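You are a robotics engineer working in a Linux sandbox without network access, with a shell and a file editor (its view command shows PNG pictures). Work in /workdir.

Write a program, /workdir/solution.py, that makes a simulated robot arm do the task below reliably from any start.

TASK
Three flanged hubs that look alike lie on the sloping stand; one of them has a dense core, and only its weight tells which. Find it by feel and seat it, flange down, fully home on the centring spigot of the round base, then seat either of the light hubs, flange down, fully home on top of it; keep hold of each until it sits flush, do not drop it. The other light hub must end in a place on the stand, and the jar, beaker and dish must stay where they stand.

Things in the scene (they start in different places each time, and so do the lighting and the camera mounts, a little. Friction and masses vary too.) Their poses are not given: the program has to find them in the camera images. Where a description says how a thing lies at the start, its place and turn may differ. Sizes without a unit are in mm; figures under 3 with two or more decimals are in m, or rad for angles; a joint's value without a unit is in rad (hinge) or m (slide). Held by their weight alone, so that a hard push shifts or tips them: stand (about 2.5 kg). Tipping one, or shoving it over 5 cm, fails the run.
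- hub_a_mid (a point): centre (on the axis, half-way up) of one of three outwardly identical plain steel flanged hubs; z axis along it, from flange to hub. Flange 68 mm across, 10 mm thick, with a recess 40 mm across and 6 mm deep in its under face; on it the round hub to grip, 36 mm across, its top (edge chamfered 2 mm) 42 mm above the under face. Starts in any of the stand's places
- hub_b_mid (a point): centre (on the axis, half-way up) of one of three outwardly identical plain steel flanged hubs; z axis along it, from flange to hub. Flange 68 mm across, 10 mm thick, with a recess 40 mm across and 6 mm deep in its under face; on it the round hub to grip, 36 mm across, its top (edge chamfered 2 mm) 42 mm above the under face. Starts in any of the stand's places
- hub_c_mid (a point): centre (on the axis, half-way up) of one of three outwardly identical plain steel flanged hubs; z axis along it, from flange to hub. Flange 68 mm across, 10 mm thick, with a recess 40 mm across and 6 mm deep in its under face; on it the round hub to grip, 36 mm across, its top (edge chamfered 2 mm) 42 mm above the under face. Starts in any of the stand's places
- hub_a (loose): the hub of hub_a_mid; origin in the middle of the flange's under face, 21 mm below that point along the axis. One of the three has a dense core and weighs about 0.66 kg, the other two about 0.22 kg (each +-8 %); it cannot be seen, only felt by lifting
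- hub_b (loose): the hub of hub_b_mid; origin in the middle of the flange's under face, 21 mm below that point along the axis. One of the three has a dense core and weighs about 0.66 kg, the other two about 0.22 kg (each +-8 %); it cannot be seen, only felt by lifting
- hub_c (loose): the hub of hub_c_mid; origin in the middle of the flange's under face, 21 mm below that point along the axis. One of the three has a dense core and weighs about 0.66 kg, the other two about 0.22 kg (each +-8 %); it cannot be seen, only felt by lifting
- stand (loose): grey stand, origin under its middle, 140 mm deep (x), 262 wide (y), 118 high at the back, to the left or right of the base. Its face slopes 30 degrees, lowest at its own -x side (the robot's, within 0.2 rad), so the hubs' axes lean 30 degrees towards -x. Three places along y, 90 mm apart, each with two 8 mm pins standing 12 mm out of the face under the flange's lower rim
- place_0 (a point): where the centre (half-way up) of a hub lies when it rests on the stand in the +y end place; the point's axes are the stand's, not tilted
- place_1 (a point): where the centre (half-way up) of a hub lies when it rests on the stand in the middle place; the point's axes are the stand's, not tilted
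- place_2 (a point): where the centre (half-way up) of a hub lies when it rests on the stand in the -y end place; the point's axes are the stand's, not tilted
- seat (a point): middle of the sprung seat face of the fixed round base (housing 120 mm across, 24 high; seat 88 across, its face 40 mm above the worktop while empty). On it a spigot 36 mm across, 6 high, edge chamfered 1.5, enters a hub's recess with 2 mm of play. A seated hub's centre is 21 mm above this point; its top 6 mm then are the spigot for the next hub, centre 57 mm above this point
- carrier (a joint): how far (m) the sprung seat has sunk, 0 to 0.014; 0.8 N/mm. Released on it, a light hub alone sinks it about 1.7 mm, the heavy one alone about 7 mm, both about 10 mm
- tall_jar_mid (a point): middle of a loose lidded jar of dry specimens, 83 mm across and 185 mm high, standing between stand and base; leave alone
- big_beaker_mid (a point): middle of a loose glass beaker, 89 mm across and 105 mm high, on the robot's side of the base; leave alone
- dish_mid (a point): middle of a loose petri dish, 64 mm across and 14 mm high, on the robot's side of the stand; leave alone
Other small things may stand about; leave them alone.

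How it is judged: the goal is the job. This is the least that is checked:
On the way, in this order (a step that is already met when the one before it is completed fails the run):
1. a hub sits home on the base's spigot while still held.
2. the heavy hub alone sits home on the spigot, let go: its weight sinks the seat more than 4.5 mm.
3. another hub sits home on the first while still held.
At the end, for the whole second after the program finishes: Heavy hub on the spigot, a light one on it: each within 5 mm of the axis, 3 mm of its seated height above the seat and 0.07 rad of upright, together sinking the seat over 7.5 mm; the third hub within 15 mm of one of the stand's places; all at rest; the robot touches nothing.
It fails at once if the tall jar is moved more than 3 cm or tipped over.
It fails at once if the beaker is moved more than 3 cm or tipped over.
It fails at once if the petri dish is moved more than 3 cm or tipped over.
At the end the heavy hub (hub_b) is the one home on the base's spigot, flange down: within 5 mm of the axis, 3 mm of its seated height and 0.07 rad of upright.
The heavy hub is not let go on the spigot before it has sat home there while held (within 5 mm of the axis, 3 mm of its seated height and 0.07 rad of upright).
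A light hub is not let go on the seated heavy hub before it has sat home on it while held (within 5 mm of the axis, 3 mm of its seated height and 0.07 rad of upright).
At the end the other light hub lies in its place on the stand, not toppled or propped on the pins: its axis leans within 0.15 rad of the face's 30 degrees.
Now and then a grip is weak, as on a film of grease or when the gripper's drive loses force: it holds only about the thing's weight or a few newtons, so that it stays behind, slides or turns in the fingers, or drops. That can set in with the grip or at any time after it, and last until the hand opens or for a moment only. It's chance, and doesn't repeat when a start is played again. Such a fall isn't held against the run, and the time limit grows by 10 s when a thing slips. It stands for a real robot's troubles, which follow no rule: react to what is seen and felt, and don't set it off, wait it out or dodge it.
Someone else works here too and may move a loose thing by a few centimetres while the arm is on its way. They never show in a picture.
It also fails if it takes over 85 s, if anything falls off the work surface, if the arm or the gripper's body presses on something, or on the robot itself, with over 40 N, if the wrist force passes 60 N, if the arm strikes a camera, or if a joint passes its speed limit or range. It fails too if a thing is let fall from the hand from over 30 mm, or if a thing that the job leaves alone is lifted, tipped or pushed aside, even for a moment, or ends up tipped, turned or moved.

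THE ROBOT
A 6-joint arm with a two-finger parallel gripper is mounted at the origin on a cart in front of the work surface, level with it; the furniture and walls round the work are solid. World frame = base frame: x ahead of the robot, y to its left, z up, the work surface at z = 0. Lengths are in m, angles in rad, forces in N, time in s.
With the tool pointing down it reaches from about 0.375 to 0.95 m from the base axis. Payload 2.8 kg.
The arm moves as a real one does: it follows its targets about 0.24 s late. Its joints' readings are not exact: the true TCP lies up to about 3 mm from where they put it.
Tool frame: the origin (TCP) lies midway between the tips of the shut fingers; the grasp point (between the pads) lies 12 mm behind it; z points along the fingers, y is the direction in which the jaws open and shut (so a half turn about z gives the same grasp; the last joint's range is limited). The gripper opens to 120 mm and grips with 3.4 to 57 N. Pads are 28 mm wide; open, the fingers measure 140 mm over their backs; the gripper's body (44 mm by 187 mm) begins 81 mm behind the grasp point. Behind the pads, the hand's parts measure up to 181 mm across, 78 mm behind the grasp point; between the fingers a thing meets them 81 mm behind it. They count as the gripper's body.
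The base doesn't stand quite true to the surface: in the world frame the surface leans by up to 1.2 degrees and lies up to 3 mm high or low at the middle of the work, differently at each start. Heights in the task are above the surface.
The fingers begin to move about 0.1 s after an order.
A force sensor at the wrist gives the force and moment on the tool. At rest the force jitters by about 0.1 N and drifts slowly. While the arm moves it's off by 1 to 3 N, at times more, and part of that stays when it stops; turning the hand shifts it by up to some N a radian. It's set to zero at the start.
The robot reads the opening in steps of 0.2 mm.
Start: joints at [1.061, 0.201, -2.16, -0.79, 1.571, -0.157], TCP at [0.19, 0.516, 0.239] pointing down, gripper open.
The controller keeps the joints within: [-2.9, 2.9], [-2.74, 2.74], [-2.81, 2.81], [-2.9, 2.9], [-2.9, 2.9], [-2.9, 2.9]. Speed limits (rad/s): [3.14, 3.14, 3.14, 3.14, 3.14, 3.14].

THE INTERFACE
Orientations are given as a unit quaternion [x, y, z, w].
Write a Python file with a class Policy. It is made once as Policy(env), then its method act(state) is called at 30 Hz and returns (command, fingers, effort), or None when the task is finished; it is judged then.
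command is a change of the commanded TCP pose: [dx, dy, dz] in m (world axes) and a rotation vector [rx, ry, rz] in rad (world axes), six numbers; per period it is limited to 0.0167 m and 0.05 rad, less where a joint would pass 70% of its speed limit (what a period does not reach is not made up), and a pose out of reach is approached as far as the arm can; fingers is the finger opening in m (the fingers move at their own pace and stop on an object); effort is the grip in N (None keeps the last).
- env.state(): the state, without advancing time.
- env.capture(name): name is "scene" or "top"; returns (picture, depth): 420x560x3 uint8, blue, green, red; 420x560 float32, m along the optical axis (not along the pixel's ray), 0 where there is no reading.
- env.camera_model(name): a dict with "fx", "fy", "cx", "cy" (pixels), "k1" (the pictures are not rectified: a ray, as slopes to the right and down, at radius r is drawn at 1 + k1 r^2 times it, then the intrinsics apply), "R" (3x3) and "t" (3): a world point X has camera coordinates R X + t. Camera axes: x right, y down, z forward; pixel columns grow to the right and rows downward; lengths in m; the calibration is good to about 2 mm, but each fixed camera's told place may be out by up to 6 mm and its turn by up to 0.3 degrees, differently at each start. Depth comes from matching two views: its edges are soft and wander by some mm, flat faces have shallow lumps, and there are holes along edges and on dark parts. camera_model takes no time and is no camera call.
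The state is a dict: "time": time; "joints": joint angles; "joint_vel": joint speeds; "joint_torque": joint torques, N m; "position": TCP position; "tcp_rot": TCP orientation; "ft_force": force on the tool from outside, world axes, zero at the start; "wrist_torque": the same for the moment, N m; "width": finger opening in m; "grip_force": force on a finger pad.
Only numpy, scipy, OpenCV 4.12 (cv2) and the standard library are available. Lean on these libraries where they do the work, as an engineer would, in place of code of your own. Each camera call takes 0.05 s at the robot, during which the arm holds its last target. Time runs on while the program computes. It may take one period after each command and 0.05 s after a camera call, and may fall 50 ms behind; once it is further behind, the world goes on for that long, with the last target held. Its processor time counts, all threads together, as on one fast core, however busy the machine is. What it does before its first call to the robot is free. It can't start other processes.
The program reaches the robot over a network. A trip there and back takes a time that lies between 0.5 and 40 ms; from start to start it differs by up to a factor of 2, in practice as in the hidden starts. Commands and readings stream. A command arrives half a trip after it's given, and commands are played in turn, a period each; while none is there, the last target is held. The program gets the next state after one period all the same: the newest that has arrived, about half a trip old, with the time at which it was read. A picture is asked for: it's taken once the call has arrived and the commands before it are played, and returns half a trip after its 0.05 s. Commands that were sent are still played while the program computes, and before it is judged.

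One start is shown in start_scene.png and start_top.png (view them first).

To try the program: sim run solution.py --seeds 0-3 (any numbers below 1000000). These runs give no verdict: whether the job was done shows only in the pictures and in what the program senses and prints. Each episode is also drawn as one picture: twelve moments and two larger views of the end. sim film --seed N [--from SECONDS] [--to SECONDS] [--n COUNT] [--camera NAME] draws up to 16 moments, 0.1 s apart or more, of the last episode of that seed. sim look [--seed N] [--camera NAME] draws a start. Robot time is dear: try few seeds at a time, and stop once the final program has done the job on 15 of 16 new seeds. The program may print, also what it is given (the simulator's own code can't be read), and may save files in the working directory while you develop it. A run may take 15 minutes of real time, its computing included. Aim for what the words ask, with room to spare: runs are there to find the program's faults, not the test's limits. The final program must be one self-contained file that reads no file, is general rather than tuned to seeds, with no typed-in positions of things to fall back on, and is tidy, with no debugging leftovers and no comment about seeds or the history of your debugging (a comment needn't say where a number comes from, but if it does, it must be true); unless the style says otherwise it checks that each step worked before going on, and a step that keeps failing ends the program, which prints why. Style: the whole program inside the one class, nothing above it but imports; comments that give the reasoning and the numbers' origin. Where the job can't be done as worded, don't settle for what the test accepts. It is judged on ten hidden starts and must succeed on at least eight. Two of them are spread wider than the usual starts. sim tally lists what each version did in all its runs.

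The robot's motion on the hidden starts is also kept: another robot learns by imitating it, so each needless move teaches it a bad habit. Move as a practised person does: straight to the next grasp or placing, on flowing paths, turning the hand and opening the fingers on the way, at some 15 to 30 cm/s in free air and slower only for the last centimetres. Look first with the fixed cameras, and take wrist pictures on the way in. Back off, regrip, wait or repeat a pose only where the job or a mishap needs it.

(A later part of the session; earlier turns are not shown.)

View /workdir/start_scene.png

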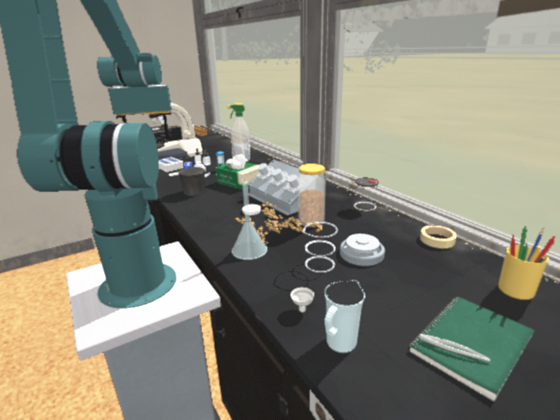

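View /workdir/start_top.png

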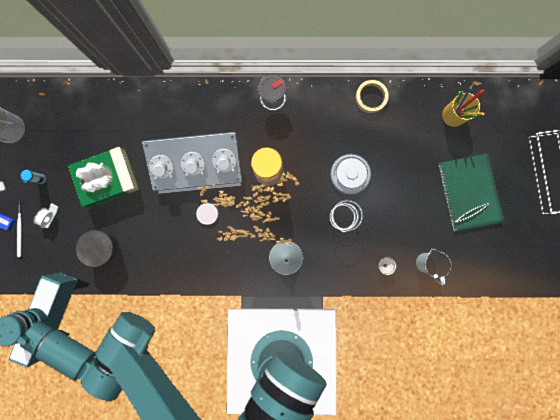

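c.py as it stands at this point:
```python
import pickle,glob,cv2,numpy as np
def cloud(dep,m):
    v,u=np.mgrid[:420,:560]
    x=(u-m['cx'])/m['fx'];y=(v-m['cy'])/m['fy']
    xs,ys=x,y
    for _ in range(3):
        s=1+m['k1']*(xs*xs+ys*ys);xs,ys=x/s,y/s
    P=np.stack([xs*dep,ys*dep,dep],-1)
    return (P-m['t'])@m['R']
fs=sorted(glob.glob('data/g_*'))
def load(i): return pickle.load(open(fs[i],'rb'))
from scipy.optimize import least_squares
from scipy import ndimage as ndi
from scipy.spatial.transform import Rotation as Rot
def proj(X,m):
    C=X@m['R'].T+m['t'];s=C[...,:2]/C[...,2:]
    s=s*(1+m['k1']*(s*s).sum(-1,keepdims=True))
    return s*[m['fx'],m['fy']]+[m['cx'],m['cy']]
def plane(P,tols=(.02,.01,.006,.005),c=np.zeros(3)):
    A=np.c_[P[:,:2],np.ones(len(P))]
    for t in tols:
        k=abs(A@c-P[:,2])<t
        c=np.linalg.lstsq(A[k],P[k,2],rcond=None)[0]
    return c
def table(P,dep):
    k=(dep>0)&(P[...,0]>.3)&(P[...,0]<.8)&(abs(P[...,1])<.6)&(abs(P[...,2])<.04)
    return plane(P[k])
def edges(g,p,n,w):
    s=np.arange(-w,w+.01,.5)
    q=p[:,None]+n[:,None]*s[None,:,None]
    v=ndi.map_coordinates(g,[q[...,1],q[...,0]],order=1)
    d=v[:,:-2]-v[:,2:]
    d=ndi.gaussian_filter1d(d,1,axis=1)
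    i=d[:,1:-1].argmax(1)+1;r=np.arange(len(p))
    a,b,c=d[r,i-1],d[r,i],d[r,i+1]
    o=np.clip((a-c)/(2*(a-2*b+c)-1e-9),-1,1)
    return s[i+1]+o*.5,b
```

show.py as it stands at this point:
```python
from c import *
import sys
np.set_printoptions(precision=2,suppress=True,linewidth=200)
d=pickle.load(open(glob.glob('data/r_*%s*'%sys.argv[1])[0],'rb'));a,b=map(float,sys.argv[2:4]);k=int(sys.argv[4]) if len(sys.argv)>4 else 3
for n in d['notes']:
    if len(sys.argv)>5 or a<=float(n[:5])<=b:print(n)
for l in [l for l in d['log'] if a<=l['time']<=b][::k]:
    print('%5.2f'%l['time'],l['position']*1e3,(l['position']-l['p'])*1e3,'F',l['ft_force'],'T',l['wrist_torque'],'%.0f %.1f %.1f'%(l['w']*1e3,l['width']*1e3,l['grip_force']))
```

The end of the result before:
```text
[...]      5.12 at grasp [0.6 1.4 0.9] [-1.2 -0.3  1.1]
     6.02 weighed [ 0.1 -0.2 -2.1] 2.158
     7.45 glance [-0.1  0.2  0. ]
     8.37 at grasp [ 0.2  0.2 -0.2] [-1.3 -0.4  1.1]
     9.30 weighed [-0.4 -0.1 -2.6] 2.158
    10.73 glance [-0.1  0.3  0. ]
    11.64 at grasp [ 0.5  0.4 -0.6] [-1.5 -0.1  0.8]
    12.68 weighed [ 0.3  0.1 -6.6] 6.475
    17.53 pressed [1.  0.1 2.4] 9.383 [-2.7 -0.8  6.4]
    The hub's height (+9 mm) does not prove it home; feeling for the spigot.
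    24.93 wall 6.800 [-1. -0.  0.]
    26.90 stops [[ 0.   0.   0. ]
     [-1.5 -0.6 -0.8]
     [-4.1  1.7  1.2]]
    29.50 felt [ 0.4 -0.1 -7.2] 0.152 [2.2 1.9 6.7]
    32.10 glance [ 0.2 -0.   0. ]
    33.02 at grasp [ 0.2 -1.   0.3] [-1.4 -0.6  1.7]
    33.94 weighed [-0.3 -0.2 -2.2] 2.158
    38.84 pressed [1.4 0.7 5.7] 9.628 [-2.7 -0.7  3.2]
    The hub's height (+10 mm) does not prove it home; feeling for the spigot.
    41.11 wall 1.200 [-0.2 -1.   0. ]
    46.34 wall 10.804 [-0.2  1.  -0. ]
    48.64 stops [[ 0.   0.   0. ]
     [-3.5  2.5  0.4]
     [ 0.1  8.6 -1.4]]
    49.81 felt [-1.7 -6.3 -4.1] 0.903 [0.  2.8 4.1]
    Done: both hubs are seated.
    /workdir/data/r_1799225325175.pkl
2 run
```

```bash
cd /workdir; cat > ends.py <<'E'
from c import *
import sys
exec(open('solution.py').read())
class Env:
    def __init__(s,m):s.m=m
    def camera_model(s,n):return s.m[n]
T=[]
for f in sorted(glob.glob('data/r_*'))[-int(sys.argv[1]):]:
    d=pickle.load(open(f,'rb'));p=Policy(Env(d['m']));p.x=d['x'];c=[]
    for n,k,C,S,ht in(('scene',-1,p.frame('base',p.x,None)[1]+[0,0,.055],56,224),('top',-2,p.face(p.x)[1],112,128)):
        u0=np.round(p.project(n,C,p.x)[0]).astype(int);Z=224//S;h=ht//Z;o=u0-[S//2,h//2]
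        x=cv2.resize(d['pics'][k][2][0][o[1]:o[1]+h,o[0]:o[0]+S],None,fx=Z,fy=Z,interpolation=cv2.INTER_CUBIC)
        if n=='scene':
            for sx in(-1,1):
                e=p.camera(n,p.x)[0][0]*.018*sx;q=p.frame('base',p.x,None)[1]+p.up()*(.030+.036+.042)+e
                cv2.circle(x,tuple(((p.project(n,q,p.x)[0]-o+.5)*Z).astype(int)),2,(0,0,255),-1)
            cv2.putText(x,f[-10:-4],(2,14),0,.5,(0,255,255),1)
        c.append(x)
    T.append(np.vstack(c))
while len(T)%8:T.append(T[0]*0)
cv2.imwrite('a.png',np.vstack([np.hstack(T[i:i+8]) for i in range(0,len(T),8)]))
E
python3 ends.py 16; python3 show.py 037892 27.5 50 6 | cut -c1-125;python3 show.py 998559 14 21 6 | cut -c1-125
```

View /workdir/a.png

```text
27.68 pressed [ 1.1 -1.5  1.7] 6.636 [-1.6  0.5  4. ]
38.74 wall 19.929 [ 0.6 -0.8  0. ]
46.24 wall 7.333 [-0.7 -0.7 -0. ]
48.58 stops [[ 0.   0.   0. ]
 [-1.4 -7.8 -1.3]
 [-6.8 -6.9 -2.9]]
49.64 felt [12.3 -4.3 -6.6] -2.437 [-2.  -0.3  3.4]
27.51 [ 530.28 -242.49   90.68] [ 0.21 -0.07  1.65] F [-1.37  0.09  1.06] T [0.14 0.2  0.03] 0 35.0 45.0
27.71 [ 530.34 -242.53   88.73] [ 0.25 -0.1   2.19] F [-2.25  0.4   2.01] T [0.19 0.3  0.04] 0 35.0 45.0
27.91 [ 530.42 -242.86   87.99] [ 0.37 -0.4   3.88] F [-2.26 -0.54  2.55] T [0.05 0.34 0.02] 0 35.8 6.0
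28.11 [ 530.26 -243.12   85.39] [ 0.4  -0.66  1.39] F [-4.73  0.21  6.52] T [0.14 0.81 0.02] 0 35.8 6.0
28.31 [ 530.23 -243.38   84.53] [ 1.1  -0.98 -1.97] F [-5.38 -0.02  7.53] T [0.07 0.97 0.01] 0 36.3 6.0
28.51 [ 530.19 -243.48   84.49] [ 1.74 -1.15 -2.33] F [-5.03  0.86  7.61] T [0.23 0.85 0.03] 0 36.3 6.0
28.71 [ 530.16 -243.55   84.48] [ 2.3  -1.39 -1.9 ] F [-4.58  1.19  7.05] T [0.34 0.77 0.04] 0 36.3 6.0
28.91 [ 530.47 -243.31   84.54] [ 2.78 -1.2   2.3 ] F [-0.03  0.12  1.95] T [ 0.1  -0.18  0.02] 0 35.8 6.4
29.11 [ 529.52 -242.84   84.68] [ 1.76 -0.69  4.16] F [ 1.21 -1.39  1.82] T [-0.17 -0.46 -0.01] 0 35.8 6.3
29.31 [ 529.49 -242.89   84.37] [ 1.72 -0.73  3.99] F [ 1.   -0.41  3.07] T [ 0.02 -0.45  0.02] 0 35.8 6.5
29.51 [ 529.55 -242.93   82.62] [ 1.73 -0.78  1.37] F [0.09 0.48 8.  ] T [ 0.17 -0.35  0.03] 0 35.8 7.9
29.71 [ 529.6  -242.96   82.55] [ 1.84 -0.87 -4.45] F [-1.27  1.05 10.05] T [ 0.33 -0.11  0.05] 0 35.8 8.7
29.91 [ 529.21 -242.81   83.1 ] [ 1.4  -0.68 -1.52] F [ 1.67 -0.97  3.28] T [-0.08 -0.69  0.  ] 0 35.8 6.5
30.11 [ 528.01 -242.29   84.02] [ 0.01 -0.05  3.09] F [ 1.84 -1.15  2.66] T [-0.2  -0.61 -0.  ] 0 35.8 6.4
30.31 [ 527.93 -242.25   83.9 ] [-0.15  0.03  3.56] F [ 1.03 -0.9   3.58] T [-0.13 -0.43  0.  ] 0 35.8 6.5
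30.51 [ 528.15 -242.4    82.51] [ 0.18 -0.19 -2.  ] F [-4.69  2.01 14.68] T [0.54 0.56 0.06] 0 35.8 10.5
30.71 [ 528.16 -242.4    82.5 ] [ 0.89 -0.59 -9.4 ] F [-4.75  2.17 14.92] T [0.56 0.63 0.06] 0 35.8 10.6
30.91 [ 527.22 -241.86   85.74] [-0.09  0.01  0.08] F [ 0.68 -1.06  0.99] T [-0.15 -0.42 -0.  ] 0 35.8 6.1
31.11 [ 526.47 -241.43   86.53] [-0.91  0.48  5.52] F [ 0.45 -0.73  0.84] T [-0.1  -0.24  0.  ] 0 35.8 6.0
31.31 [ 526.6  -241.56   83.67] [-0.77  0.35  3.17] F [-1.79  0.58  3.45] T [0.15 0.22 0.02] 0 35.8 6.3
31.51 [ 527.3  -242.03   82.49] [ 0.92 -0.64 -3.79] F [-8.1   3.62 15.15] T [0.92 1.4  0.09] 0 35.8 10.5
31.71 [ 527.13 -241.93   82.65] [  1.91  -1.16 -10.9 ] F [-3.54  1.43  8.26] T [0.4  0.55 0.04] 0 35.8 7.8
31.91 [ 525.61 -240.92   87.44] [ 0.3  -0.09 -0.3 ] F [ 0.34 -0.53 -0.22] T [-0.11 -0.19  0.01] 0 35.2 44.9
32.11 [ 524.75 -240.39   88.05] [-0.58  0.45  1.86] F [-0.19 -0.36 -0.56] T [-0.07 -0.1   0.01] 0 35.2 44.9
32.31 [ 524.81 -240.45   88.09] [-0.52  0.4   2.2 ] F [-1.33  0.05 -0.32] T [0.07 0.13 0.02] 0 35.2 44.9
32.51 [ 525.09 -240.6    86.47] [-0.24  0.25  0.55] F [-1.52  0.22  0.69] T [0.12 0.15 0.02] 0 35.2 44.9
32.71 [ 525.11 -240.6    85.71] [-2.03 -0.61 -0.3 ] F [-1.52  0.48  1.64] T [0.11 0.16 0.02] 0 35.2 44.9
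32.91 [ 525.09 -240.58   85.15] [-1.11 -2.04 -0.8 ] F [-0.7  -0.26  1.97] T [ 0.   -0.04  0.02] 0 35.2 44.9
33.11 [ 525.09 -240.54   85.12] [ 0.97 -2.27 -0.91] F [-0.46 -0.33  2.  ] T [ 0.02 -0.03  0.03] 0 35.2 44.9
33.31 [ 525.16 -240.52   85.27] [ 2.87 -0.73 -0.62] F [-1.8  -0.35  1.55] T [-0.04  0.3   0.01] 0 35.2 44.9
33.51 [ 524.16 -239.53   84.94] [ 2.04  2.93 -1.  ] F [ 1.26 -1.56  2.17] T [-0.28 -0.44 -0.  ] 0 35.2 44.9
33.71 [ 523.45 -239.09   84.52] [-0.68  5.54 -1.31] F [ 1.01 -1.28  2.33] T [-0.27 -0.4  -0.01] 0 35.2 44.9
33.91 [ 522.87 -239.81   84.26] [-4.51  4.87 -1.59] F [1.02 1.78 2.46] T [ 0.39 -0.38  0.08] 0 35.2 44.9
34.11 [ 524.88 -243.17   85.45] [-4.98 -1.03 -0.66] F [-1.63  0.94  1.73] T [0.16 0.26 0.02] 0 35.2 44.9
34.31 [ 527.75 -244.99   86.91] [-2.   -6.68  0.95] F [-1.66  0.58  0.09] T [0.16 0.19 0.03] 0 35.2 44.9
34.51 [ 529.51 -242.6    87.21] [ 2.83 -7.05  1.58] F [-1.48 -1.62  0.33] T [-0.24  0.08  0.  ] 0 35.2 44.9
34.71 [ 529.98 -238.92   86.48] [ 7.71 -3.05  0.73] F [ 0.18 -1.95  1.31] T [-0.32 -0.29 -0.  ] 0 35.2 44.9
34.91 [ 525.28 -235.34   84.1 ] [ 6.03  4.13 -1.64] F [ 1.   -1.54  2.84] T [-0.32 -0.51  0.01] 0 35.2 44.9
35.11 [ 521.91 -234.2    83.12] [ 2.24 10.05 -2.62] F [1.31 0.58 3.25] T [ 0.17 -0.58  0.07] 0 35.2 44.9
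35.31 [ 519.2  -239.18   83.65] [-4.03  8.29 -2.13] F [0.23 1.9  3.06] T [ 0.44 -0.32  0.07] 0 35.2 44.9
35.51 [ 519.8  -244.91   85.05] [-8.25  2.7  -1.14] F [-2.66  1.7   2.33] T [0.28 0.26 0.04] 0 35.2 44.9
35.71 [ 525.33 -248.89   87.87] [-6.57 -4.23  1.44] F [-1.19  0.41  0.01] T [0.15 0.16 0.03] 0 35.2 44.9
35.91 [ 528.7  -249.34   87.18] [-4.49 -9.35  1.22] F [-2.   -0.57  0.29] T [-0.1   0.17  0.02] 0 35.2 44.9
36.11 [ 532.01 -243.99   86.53] [ 0.51 -8.56  0.41] F [-1.23 -1.88  0.88] T [-0.24  0.09 -0.01] 0 35.2 44.9
36.31 [ 534.07 -239.44   86.53] [ 6.57 -6.81  0.46] F [-0.47 -2.17  1.15] T [-0.38 -0.06 -0.02] 0 35.2 44.9
36.51 [ 529.85 -234.03   83.88] [ 7.22 -1.53 -1.84] F [ 1.74 -1.89  2.99] T [-0.4  -0.52  0.02] 0 35.2 44.9
36.71 [ 525.33 -231.17   84.06] [ 6.9   3.83 -1.79] F [ 1.39 -1.77  2.57] T [-0.35 -0.48  0.02] 0 35.2 44.9
36.91 [ 521.5  -230.4    84.52] [ 5.36  8.92 -1.53] F [1.87 1.01 2.53] T [ 0.18 -0.49  0.07] 0 35.2 44.9
37.11 [ 517.52 -235.28   84.68] [ 1.14  8.94 -1.2 ] F [0.88 1.78 2.51] T [ 0.36 -0.22  0.06] 0 35.2 44.9
37.31 [ 515.39 -240.09   84.75] [-3.63  8.27 -0.87] F [0.67 1.22 1.71] T [ 0.37 -0.26  0.06] 0 35.2 44.9
37.51 [ 517.3  -246.45   87.1 ] [-6.04  4.25  1.38] F [-0.42  0.09  1.28] T [0.17 0.14 0.03] 0 35.2 44.9
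37.71 [ 521.36 -249.95   86.88] [-6.88  0.76  0.54] F [-1.78  0.6   0.44] T [0.21 0.23 0.03] 0 35.2 44.9
37.91 [ 525.21 -252.55   86.49] [-7.39 -4.12  0.37] F [-1.96  0.6   1.19] T [0.25 0.27 0.04] 0 35.2 44.9
38.11 [ 529.66 -252.15   86.2 ] [-5.8  -7.74  0.24] F [-2.3  -1.09  1.42] T [-0.11  0.23  0.02] 0 35.2 44.9
38.31 [ 533.74 -247.45   85.87] [-2.47 -7.9   0.18] F [-1.01 -0.95  1.02] T [-0.2   0.14  0.01] 0 35.2 44.9
38.51 [ 536.09 -242.5    85.82] [ 1.34 -7.66 -0.01] F [-0.98 -2.03  1.11] T [-0.32  0.12 -0.01] 0 35.2 44.9
38.71 [ 537.62 -238.82   85.89] [ 6.2  -7.59  0.76] F [ 2.87 -4.8   1.34] T [-0.95 -0.71 -0.02] 0 35.2 44.9
38.91 [ 534.21 -233.32   83.36] [ 0.05 -0.89 -1.93] F [ 0.62 -1.81  2.77] T [-0.42 -0.43  0.02] 0 35.2 44.9
39.11 [ 533.43 -232.33   83.12] [-3.47  1.3  -2.73] F [ 0.4  -2.38  3.93] T [-0.57 -0.2  -0.01] 0 35.2 44.9
39.31 [ 533.43 -232.15   83.04] [-6.21  2.68 -3.14] F [ 0.02 -3.    3.6 ] T [-0.7  -0.15 -0.02] 0 35.2 44.9
39.51 [ 536.38 -232.33   83.71] [-6.01  3.71 -2.72] F [-2.89  0.46  3.49] T [ 0.06  0.52 -0.02] 0 35.2 44.9
39.71 [ 540.88 -234.32   85.94] [-4.26  2.92 -0.75] F [-1.98  0.25  1.57] T [ 0.14  0.36 -0.02] 0 35.2 44.9
39.91 [ 544.45 -236.27   87.79] [-3.44  2.18  1.24] F [-1.85  0.35  0.39] T [ 0.09  0.27 -0.01] 0 35.2 44.9
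40.11 [ 547.54 -237.79   88.23] [-3.09  1.86  1.41] F [-1.67  0.14 -0.18] T [ 0.1   0.29 -0.  ] 0 35.2 44.9
40.31 [ 549.84 -238.8    86.96] [-2.18  1.48  3.81] F [-1.54  0.55  1.1 ] T [ 0.18  0.37 -0.01] 0 35.8 6.0
40.51 [ 551.51 -239.74   84.52] [-0.51  0.55  3.37] F [-1.5   0.15  2.73] T [0.13 0.37 0.  ] 0 35.8 6.0
40.71 [ 552.01 -239.91   82.48] [ 0.36  0.12 -1.93] F [-8.19  4.81 18.69] T [ 1.09  2.14 -0.09] 0 35.8 11.5
40.91 [ 552.1  -239.94   82.43] [ 2.1  -0.98 -9.75] F [-9.65  5.77 21.09] T [ 1.31  2.54 -0.12] 0 36.0 12.5
41.11 [ 551.81 -239.73   85.32] [ 2.4  -1.14 -4.94] F [-1.93  0.24  0.75] T [0.11 0.32 0.  ] 0 35.8 6.1
41.31 [ 550.94 -239.15   89.51] [ 1.46 -0.49  6.46] F [ 0.19 -0.29 -1.54] T [-0.05 -0.07  0.02] 0 35.8 6.0
41.51 [ 550.44 -238.84   88.07] [ 0.93 -0.15  7.44] F [-1.54 -0.2   0.46] T [0.11 0.23 0.  ] 0 35.8 6.1
41.71 [ 550.5  -238.87   83.14] [ 0.98 -0.18  3.33] F [-1.01  0.63  3.52] T [ 0.13  0.27 -0.  ] 0 35.8 6.8
41.91 [ 550.7  -239.03   82.57] [ 2.05 -0.95 -4.19] F [-7.73  4.86 16.96] T [ 1.1   2.02 -0.12] 0 35.8 11.3
42.11 [ 550.44 -238.84   82.87] [ 2.69 -1.43 -8.68] F [-0.32 -0.11  3.2 ] T [ 0.03 -0.01  0.01] 0 35.8 6.8
42.31 [ 548.42 -237.69   87.16] [ 0.56 -0.19  3.39] F [ 0.94 -0.8   0.22] T [-0.12 -0.16  0.03] 0 35.8 6.0
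42.51 [ 547.74 -237.31   87.01] [-0.16  0.23  6.61] F [ 0.21 -0.54  0.54] T [-0.07 -0.07  0.02] 0 35.8 6.1
42.71 [ 547.85 -237.41   83.12] [-0.06  0.14  3.27] F [-1.56  0.65  3.47] T [ 0.09  0.27 -0.01] 0 35.8 6.7
42.91 [ 548.15 -237.62   82.35] [ 1.31 -0.78 -4.42] F [-9.6   5.82 18.37] T [ 1.19  2.4  -0.16] 0 36.0 11.6
43.11 [ 547.86 -237.42   82.66] [ 2.31 -1.46 -9.86] F [-1.3   0.71  5.1 ] T [ 0.14  0.39 -0.02] 0 35.8 7.3
43.31 [ 546.04 -236.25   87.35] [ 0.35 -0.2   2.64] F [ 0.63 -0.88  0.28] T [-0.14 -0.14  0.04] 0 35.8 6.2
43.51 [ 545.29 -235.82   87.36] [-0.44  0.28  6.48] F [-0.12 -0.54  0.33] T [-0.07 -0.04  0.02] 0 35.8 6.3
43.71 [ 545.44 -235.92   83.58] [-0.3   0.18  3.49] F [-1.61  0.73  3.49] T [ 0.15  0.41 -0.02] 0 35.8 6.8
43.91 [ 545.75 -236.14   82.18] [ 0.78 -0.6  -3.41] F [-9.24  5.76 16.65] T [ 1.12  2.26 -0.19] 0 35.8 10.8
44.11 [ 545.84 -236.24   82.32] [ 2.09 -1.55 -9.21] F [-4.51  2.91 11.37] T [ 0.53  1.2  -0.1 ] 0 35.8 9.5
44.31 [ 544.85 -235.58   86.65] [ 1.04 -0.85 -0.49] F [ 0.98 -1.23  1.11] T [-0.2  -0.21  0.04] 0 35.2 45.0
44.51 [ 543.71 -234.86   86.59] [-1.91 -0.97  0.54] F [ 0.7  -0.69  0.83] T [-0.19 -0.22  0.04] 0 35.2 45.0
44.71 [ 543.76 -234.15   86.41] [-0.93 -1.71  0.55] F [-0.71 -1.44  0.78] T [-0.31  0.08  0.01] 0 35.2 45.1
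44.91 [ 544.26 -232.99   86.44] [ 1.64 -0.82  0.69] F [-0.9  -1.19  0.66] T [-0.29  0.1   0.  ] 0 35.2 45.0
45.11 [ 544.19 -232.61   86.56] [3.42 1.08 0.83] F [ 0.16 -1.54  0.94] T [-0.28 -0.1   0.02] 0 35.2 45.1
45.31 [ 542.88 -231.56   85.99] [2.28 4.8  0.14] F [ 0.94 -1.07  1.36] T [-0.23 -0.27  0.04] 0 35.2 45.1
45.51 [ 542.13 -232.08   85.67] [-0.49  6.45 -0.21] F [0.59 1.06 1.48] T [ 0.24 -0.23  0.04] 0 35.2 45.0
45.71 [ 540.64 -234.72   84.52] [-5.24  3.85 -1.47] F [0.36 1.56 2.31] T [ 0.27 -0.23  0.03] 0 35.2 45.0
45.91 [ 542.54 -238.57   84.48] [-5.84 -2.52 -0.23] F [-2.87 -2.27 -0.07] T [-0.43  0.61 -0.  ] 0 35.2 45.1
46.11 [ 544.4  -239.35   83.43] [-3.88 -7.11  1.4 ] F [-4.05 -0.27 -0.1 ] T [ 0.    0.9  -0.01] 0 35.2 45.0
46.31 [ 545.2  -238.24   81.88] [-1.4  -6.24  0.64] F [-4.91 -6.95  0.79] T [-1.56  1.12  0.07] 0 35.2 46.3
46.51 [ 545.39 -238.12   81.45] [-0.28 -3.26  0.52] F [-7.61 -7.84  1.09] T [-1.68  1.72  0.04] 0 35.2 46.4
46.71 [ 545.42 -238.14   81.02] [ 0.69 -0.43  0.04] F [-8.31 -7.41  1.47] T [-1.64  1.85  0.03] 0 35.2 46.4
46.91 [ 545.37 -238.21   80.79] [ 1.57  2.36 -0.06] F [-7.73 -5.97  1.39] T [-1.32  1.72  0.01] 0 35.2 46.2
47.11 [ 545.26 -238.6    80.44] [ 2.39  4.82 -0.22] F [-5.51 -1.81  1.21] T [-0.37  1.09  0.  ] 0 35.0 45.1
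47.31 [ 545.33 -239.59   80.34] [ 3.39  6.68 -0.31] F [-3.54  2.87  1.6 ] T [ 0.63  0.69 -0.01] 0 35.0 45.0
47.51 [ 544.87 -242.8    80.7 ] [3.86 6.32 0.3 ] F [-0.13  4.35  0.66] T [1.07 0.05 0.01] 0 35.2 45.0
47.71 [ 543.77 -246.5    81.11] [3.87 4.63 0.73] F [1.05 5.29 0.91] T [ 1.26 -0.28 -0.  ] 0 35.2 45.0
47.91 [ 543.01 -247.26   80.37] [5.12 1.63 0.08] F [2.78 8.18 1.66] T [ 1.86 -0.69 -0.03] 0 35.2 45.1
48.11 [ 542.07 -247.29   80.38] [ 6.17 -0.63  0.02] F [5.12 6.12 1.37] T [ 1.43 -1.21 -0.04] 0 35.2 45.0
48.31 [ 540.1  -246.63   79.75] [ 6.21 -2.2  -0.4 ] F [5.74 3.8  1.6 ] T [ 0.98 -1.39 -0.02] 0 35.2 44.9
48.51 [ 538.76 -245.92   79.56] [ 6.87 -3.73 -0.58] F [8.83 1.96 2.07] T [ 0.49 -2.09 -0.06] 0 35.2 44.9
48.71 [ 537.42 -244.89   79.49] [ 3.59 -2.7  -0.76] F [11.54  0.82  1.89] T [ 0.22 -2.71 -0.08] 0 35.2 44.9
48.91 [ 537.23 -244.75   79.95] [-2.12 -1.64 -0.37] F [11.54  0.68  1.81] T [ 0.21 -2.73 -0.07] 0 35.2 44.9
49.11 [ 537.53 -245.06   79.84] [-4.93 -1.44 -0.51] F [6.36 2.75 2.08] T [ 0.72 -1.55 -0.01] 0 35.2 44.9
49.31 [ 538.39 -245.13   79.23] [-4.47 -2.07 -1.09] F [-0.5   4.64  1.86] T [ 1.04 -0.01  0.07] 0 35.0 45.0
49.51 [ 540.56 -245.62   80.1 ] [-2.1  -2.9  -0.43] F [-2.36  0.54  1.39] T [0.2  0.35 0.02] 0 35.0 45.0
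49.71 [ 541.8  -245.03   80.54] [-0.81 -2.32 -0.02] F [-2.24 -1.38  1.25] T [-0.23  0.39  0.01] 66 35.0 45.0
49.91 [ 542.82 -243.13   80.49] [ 0.29 -0.48 -6.53] F [-0.73 -0.35  0.76] T [-0.    0.09  0.01] 66 59.5 0.3
14.02 pressed [ 0.4  0.6 -1.1] 5.997 [0.  0.7 6.5]
20.82 wall 1.333 [-1.   0.1 -0. ]
14.02 [599.4  248.01  60.27] [0.33 0.91 0.72] F [0.03 0.86 0.28] T [ 0.07  0.01 -0.01] 0 35.0 45.0
14.22 [599.49 248.56  60.09] [0.25 1.24 1.87] F [1.93 2.99 0.32] T [ 0.56 -0.4   0.02] 0 35.8 6.0
14.42 [599.45 248.51  58.91] [-0.11  0.77  0.97] F [2.64 4.04 0.94] T [ 0.73 -0.56  0.02] 0 35.8 6.0
14.62 [598.9  247.15  57.23] [-0.88 -0.99  0.19] F [-0.59  0.58  0.64] T [ 0.07  0.06 -0.01] 0 35.8 6.0
14.82 [598.68 246.14  55.69] [-1.07 -1.91  0.83] F [-2.78 -2.41  0.84] T [-0.53  0.53 -0.02] 0 35.8 6.0
15.02 [598.82 246.2   54.04] [-0.47 -1.41 -0.56] F [-4.49 -3.83  2.46] T [-0.73  1.   -0.01] 0 35.8 6.0
15.22 [598.86 246.22  53.41] [ 0.27 -0.75 -1.04] F [-5.46 -4.15  2.35] T [-0.81  1.15 -0.  ] 0 35.8 6.0
15.42 [598.92 246.25  53.47] [ 1.25  0.01 -0.97] F [-6.64 -4.48  2.31] T [-0.87  1.43  0.01] 0 35.8 6.0
15.62 [599.07 246.33  53.62] [ 2.54  0.88 -0.75] F [-7.79 -4.75  2.44] T [-0.94  1.69  0.03] 0 35.8 6.0
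15.82 [600.17 248.31  54.94] [4.12 3.14 1.59] F [ 1.81  1.46 -0.5 ] T [ 0.38 -0.26 -0.02] 0 35.8 6.0
16.02 [598.53 247.06  54.35] [2.16 1.7  1.3 ] F [3.18 2.79 1.12] T [ 0.46 -0.66 -0.  ] 0 35.8 6.0
16.22 [597.49 246.32  53.67] [0.6  0.62 0.61] F [3.75 2.71 1.38] T [ 0.54 -0.74  0.01] 0 35.8 6.0
16.42 [597.44 246.28  53.64] [0.03 0.23 0.59] F [3.71 2.91 1.46] T [ 0.55 -0.73  0.01] 0 35.8 6.0
16.62 [597.44 246.28  53.64] [-0.5  -0.11  0.6 ] F [3.72 2.7  1.33] T [ 0.54 -0.73  0.  ] 0 35.8 6.0
16.82 [597.44 246.28  53.37] [-1.02 -0.45  0.3 ] F [4.28 2.82 1.71] T [ 0.56 -0.84  0.02] 0 35.8 6.0
17.02 [597.21 246.14  52.63] [-1.82 -0.94 -0.41] F [3.89 2.7  2.06] T [ 0.52 -0.88  0.01] 0 35.8 6.0
17.22 [597.28 246.13  51.81] [-2.07 -1.2  -1.02] F [0.07 2.36 2.59] T [ 0.41 -0.18 -0.01] 0 35.8 6.0
17.42 [597.37 246.15  50.94] [-1.84 -1.28 -2.12] F [-3.82  1.31  3.56] T [ 0.19  0.67 -0.01] 0 35.8 6.0
17.62 [597.42 246.16  50.73] [-1.05 -1.34 -2.3 ] F [-6.33  0.42  3.53] T [ 0.05  1.17 -0.01] 0 35.8 6.0
17.82 [597.42 246.17  50.73] [-0.15 -1.35 -2.29] F [-6.43  0.39  3.5 ] T [0.05 1.18 0.01] 0 35.8 6.0
18.02 [597.42 246.16  50.73] [ 0.76 -1.37 -3.51] F [-6.19  0.48  3.42] T [0.05 1.17 0.01] 0 35.8 6.0
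18.22 [597.52 246.17  50.81] [ 1.78 -1.38 -7.33] F [-6.01  0.64  3.55] T [0.07 1.07 0.  ] 0 35.0 45.0
18.42 [597.5  246.16  52.12] [ 2.56 -1.46 -6.34] F [-4.63  1.19  2.32] T [0.15 0.79 0.01] 0 35.0 45.0
18.62 [597.33 246.12  56.08] [ 2.5  -1.6  -2.51] F [ 1.74  2.07 -1.38] T [ 0.34 -0.3   0.04] 0 35.0 45.0
18.82 [596.26 246.02  57.67] [ 1.19 -1.75 -1.18] F [ 3.14 -0.32 -1.94] T [-0.06 -0.67 -0.02] 0 35.0 45.0
19.02 [596.15 246.1   58.41] [ 0.56 -1.51 -0.43] F [ 4.48 -1.5  -2.54] T [-0.3  -0.94 -0.02] 0 35.0 45.0
19.22 [596.12 246.12  58.47] [-0.17 -1.19 -0.26] F [ 4.88 -1.77 -2.5 ] T [-0.34 -1.08 -0.01] 0 35.0 45.0
19.42 [596.1  246.12  58.45] [-0.99 -0.9  -0.25] F [ 5.45 -1.51 -2.34] T [-0.32 -1.19 -0.02] 0 35.0 45.0
19.62 [596.07 246.11  58.42] [-1.91 -0.65 -0.32] F [ 6.21 -1.46 -2.47] T [-0.26 -1.35 -0.02] 0 35.0 45.0
19.82 [596.04 246.1   58.38] [-2.99 -0.41 -0.29] F [ 6.96 -1.01 -2.52] T [-0.2  -1.56 -0.03] 0 35.0 45.0
20.02 [596.06 246.1   58.27] [-4.16 -0.19 -0.36] F [ 6.42 -1.39 -2.53] T [-0.25 -1.43 -0.03] 0 35.0 45.0
20.22 [596.12 246.16  58.06] [-4.89  0.16 -0.59] F [ 3.97 -2.09 -2.02] T [-0.38 -0.91 -0.01] 0 35.0 45.0
20.42 [596.67 247.89  58.22] [-4.46  2.18 -0.56] F [-1.28 -1.05 -2.53] T [-0.33  0.25 -0.05] 0 35.0 45.0
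20.62 [598.94 248.81  58.71] [-3.96  1.98 -0.54] F [-2.23  1.46 -2.45] T [ 0.24  0.39 -0.01] 0 35.0 45.0
20.82 [600.41 248.06  57.91] [-1.13  0.24 -1.24] F [-5.68  0.77 -2.18] T [ 0.13  1.08 -0.03] 0 35.0 45.0
```

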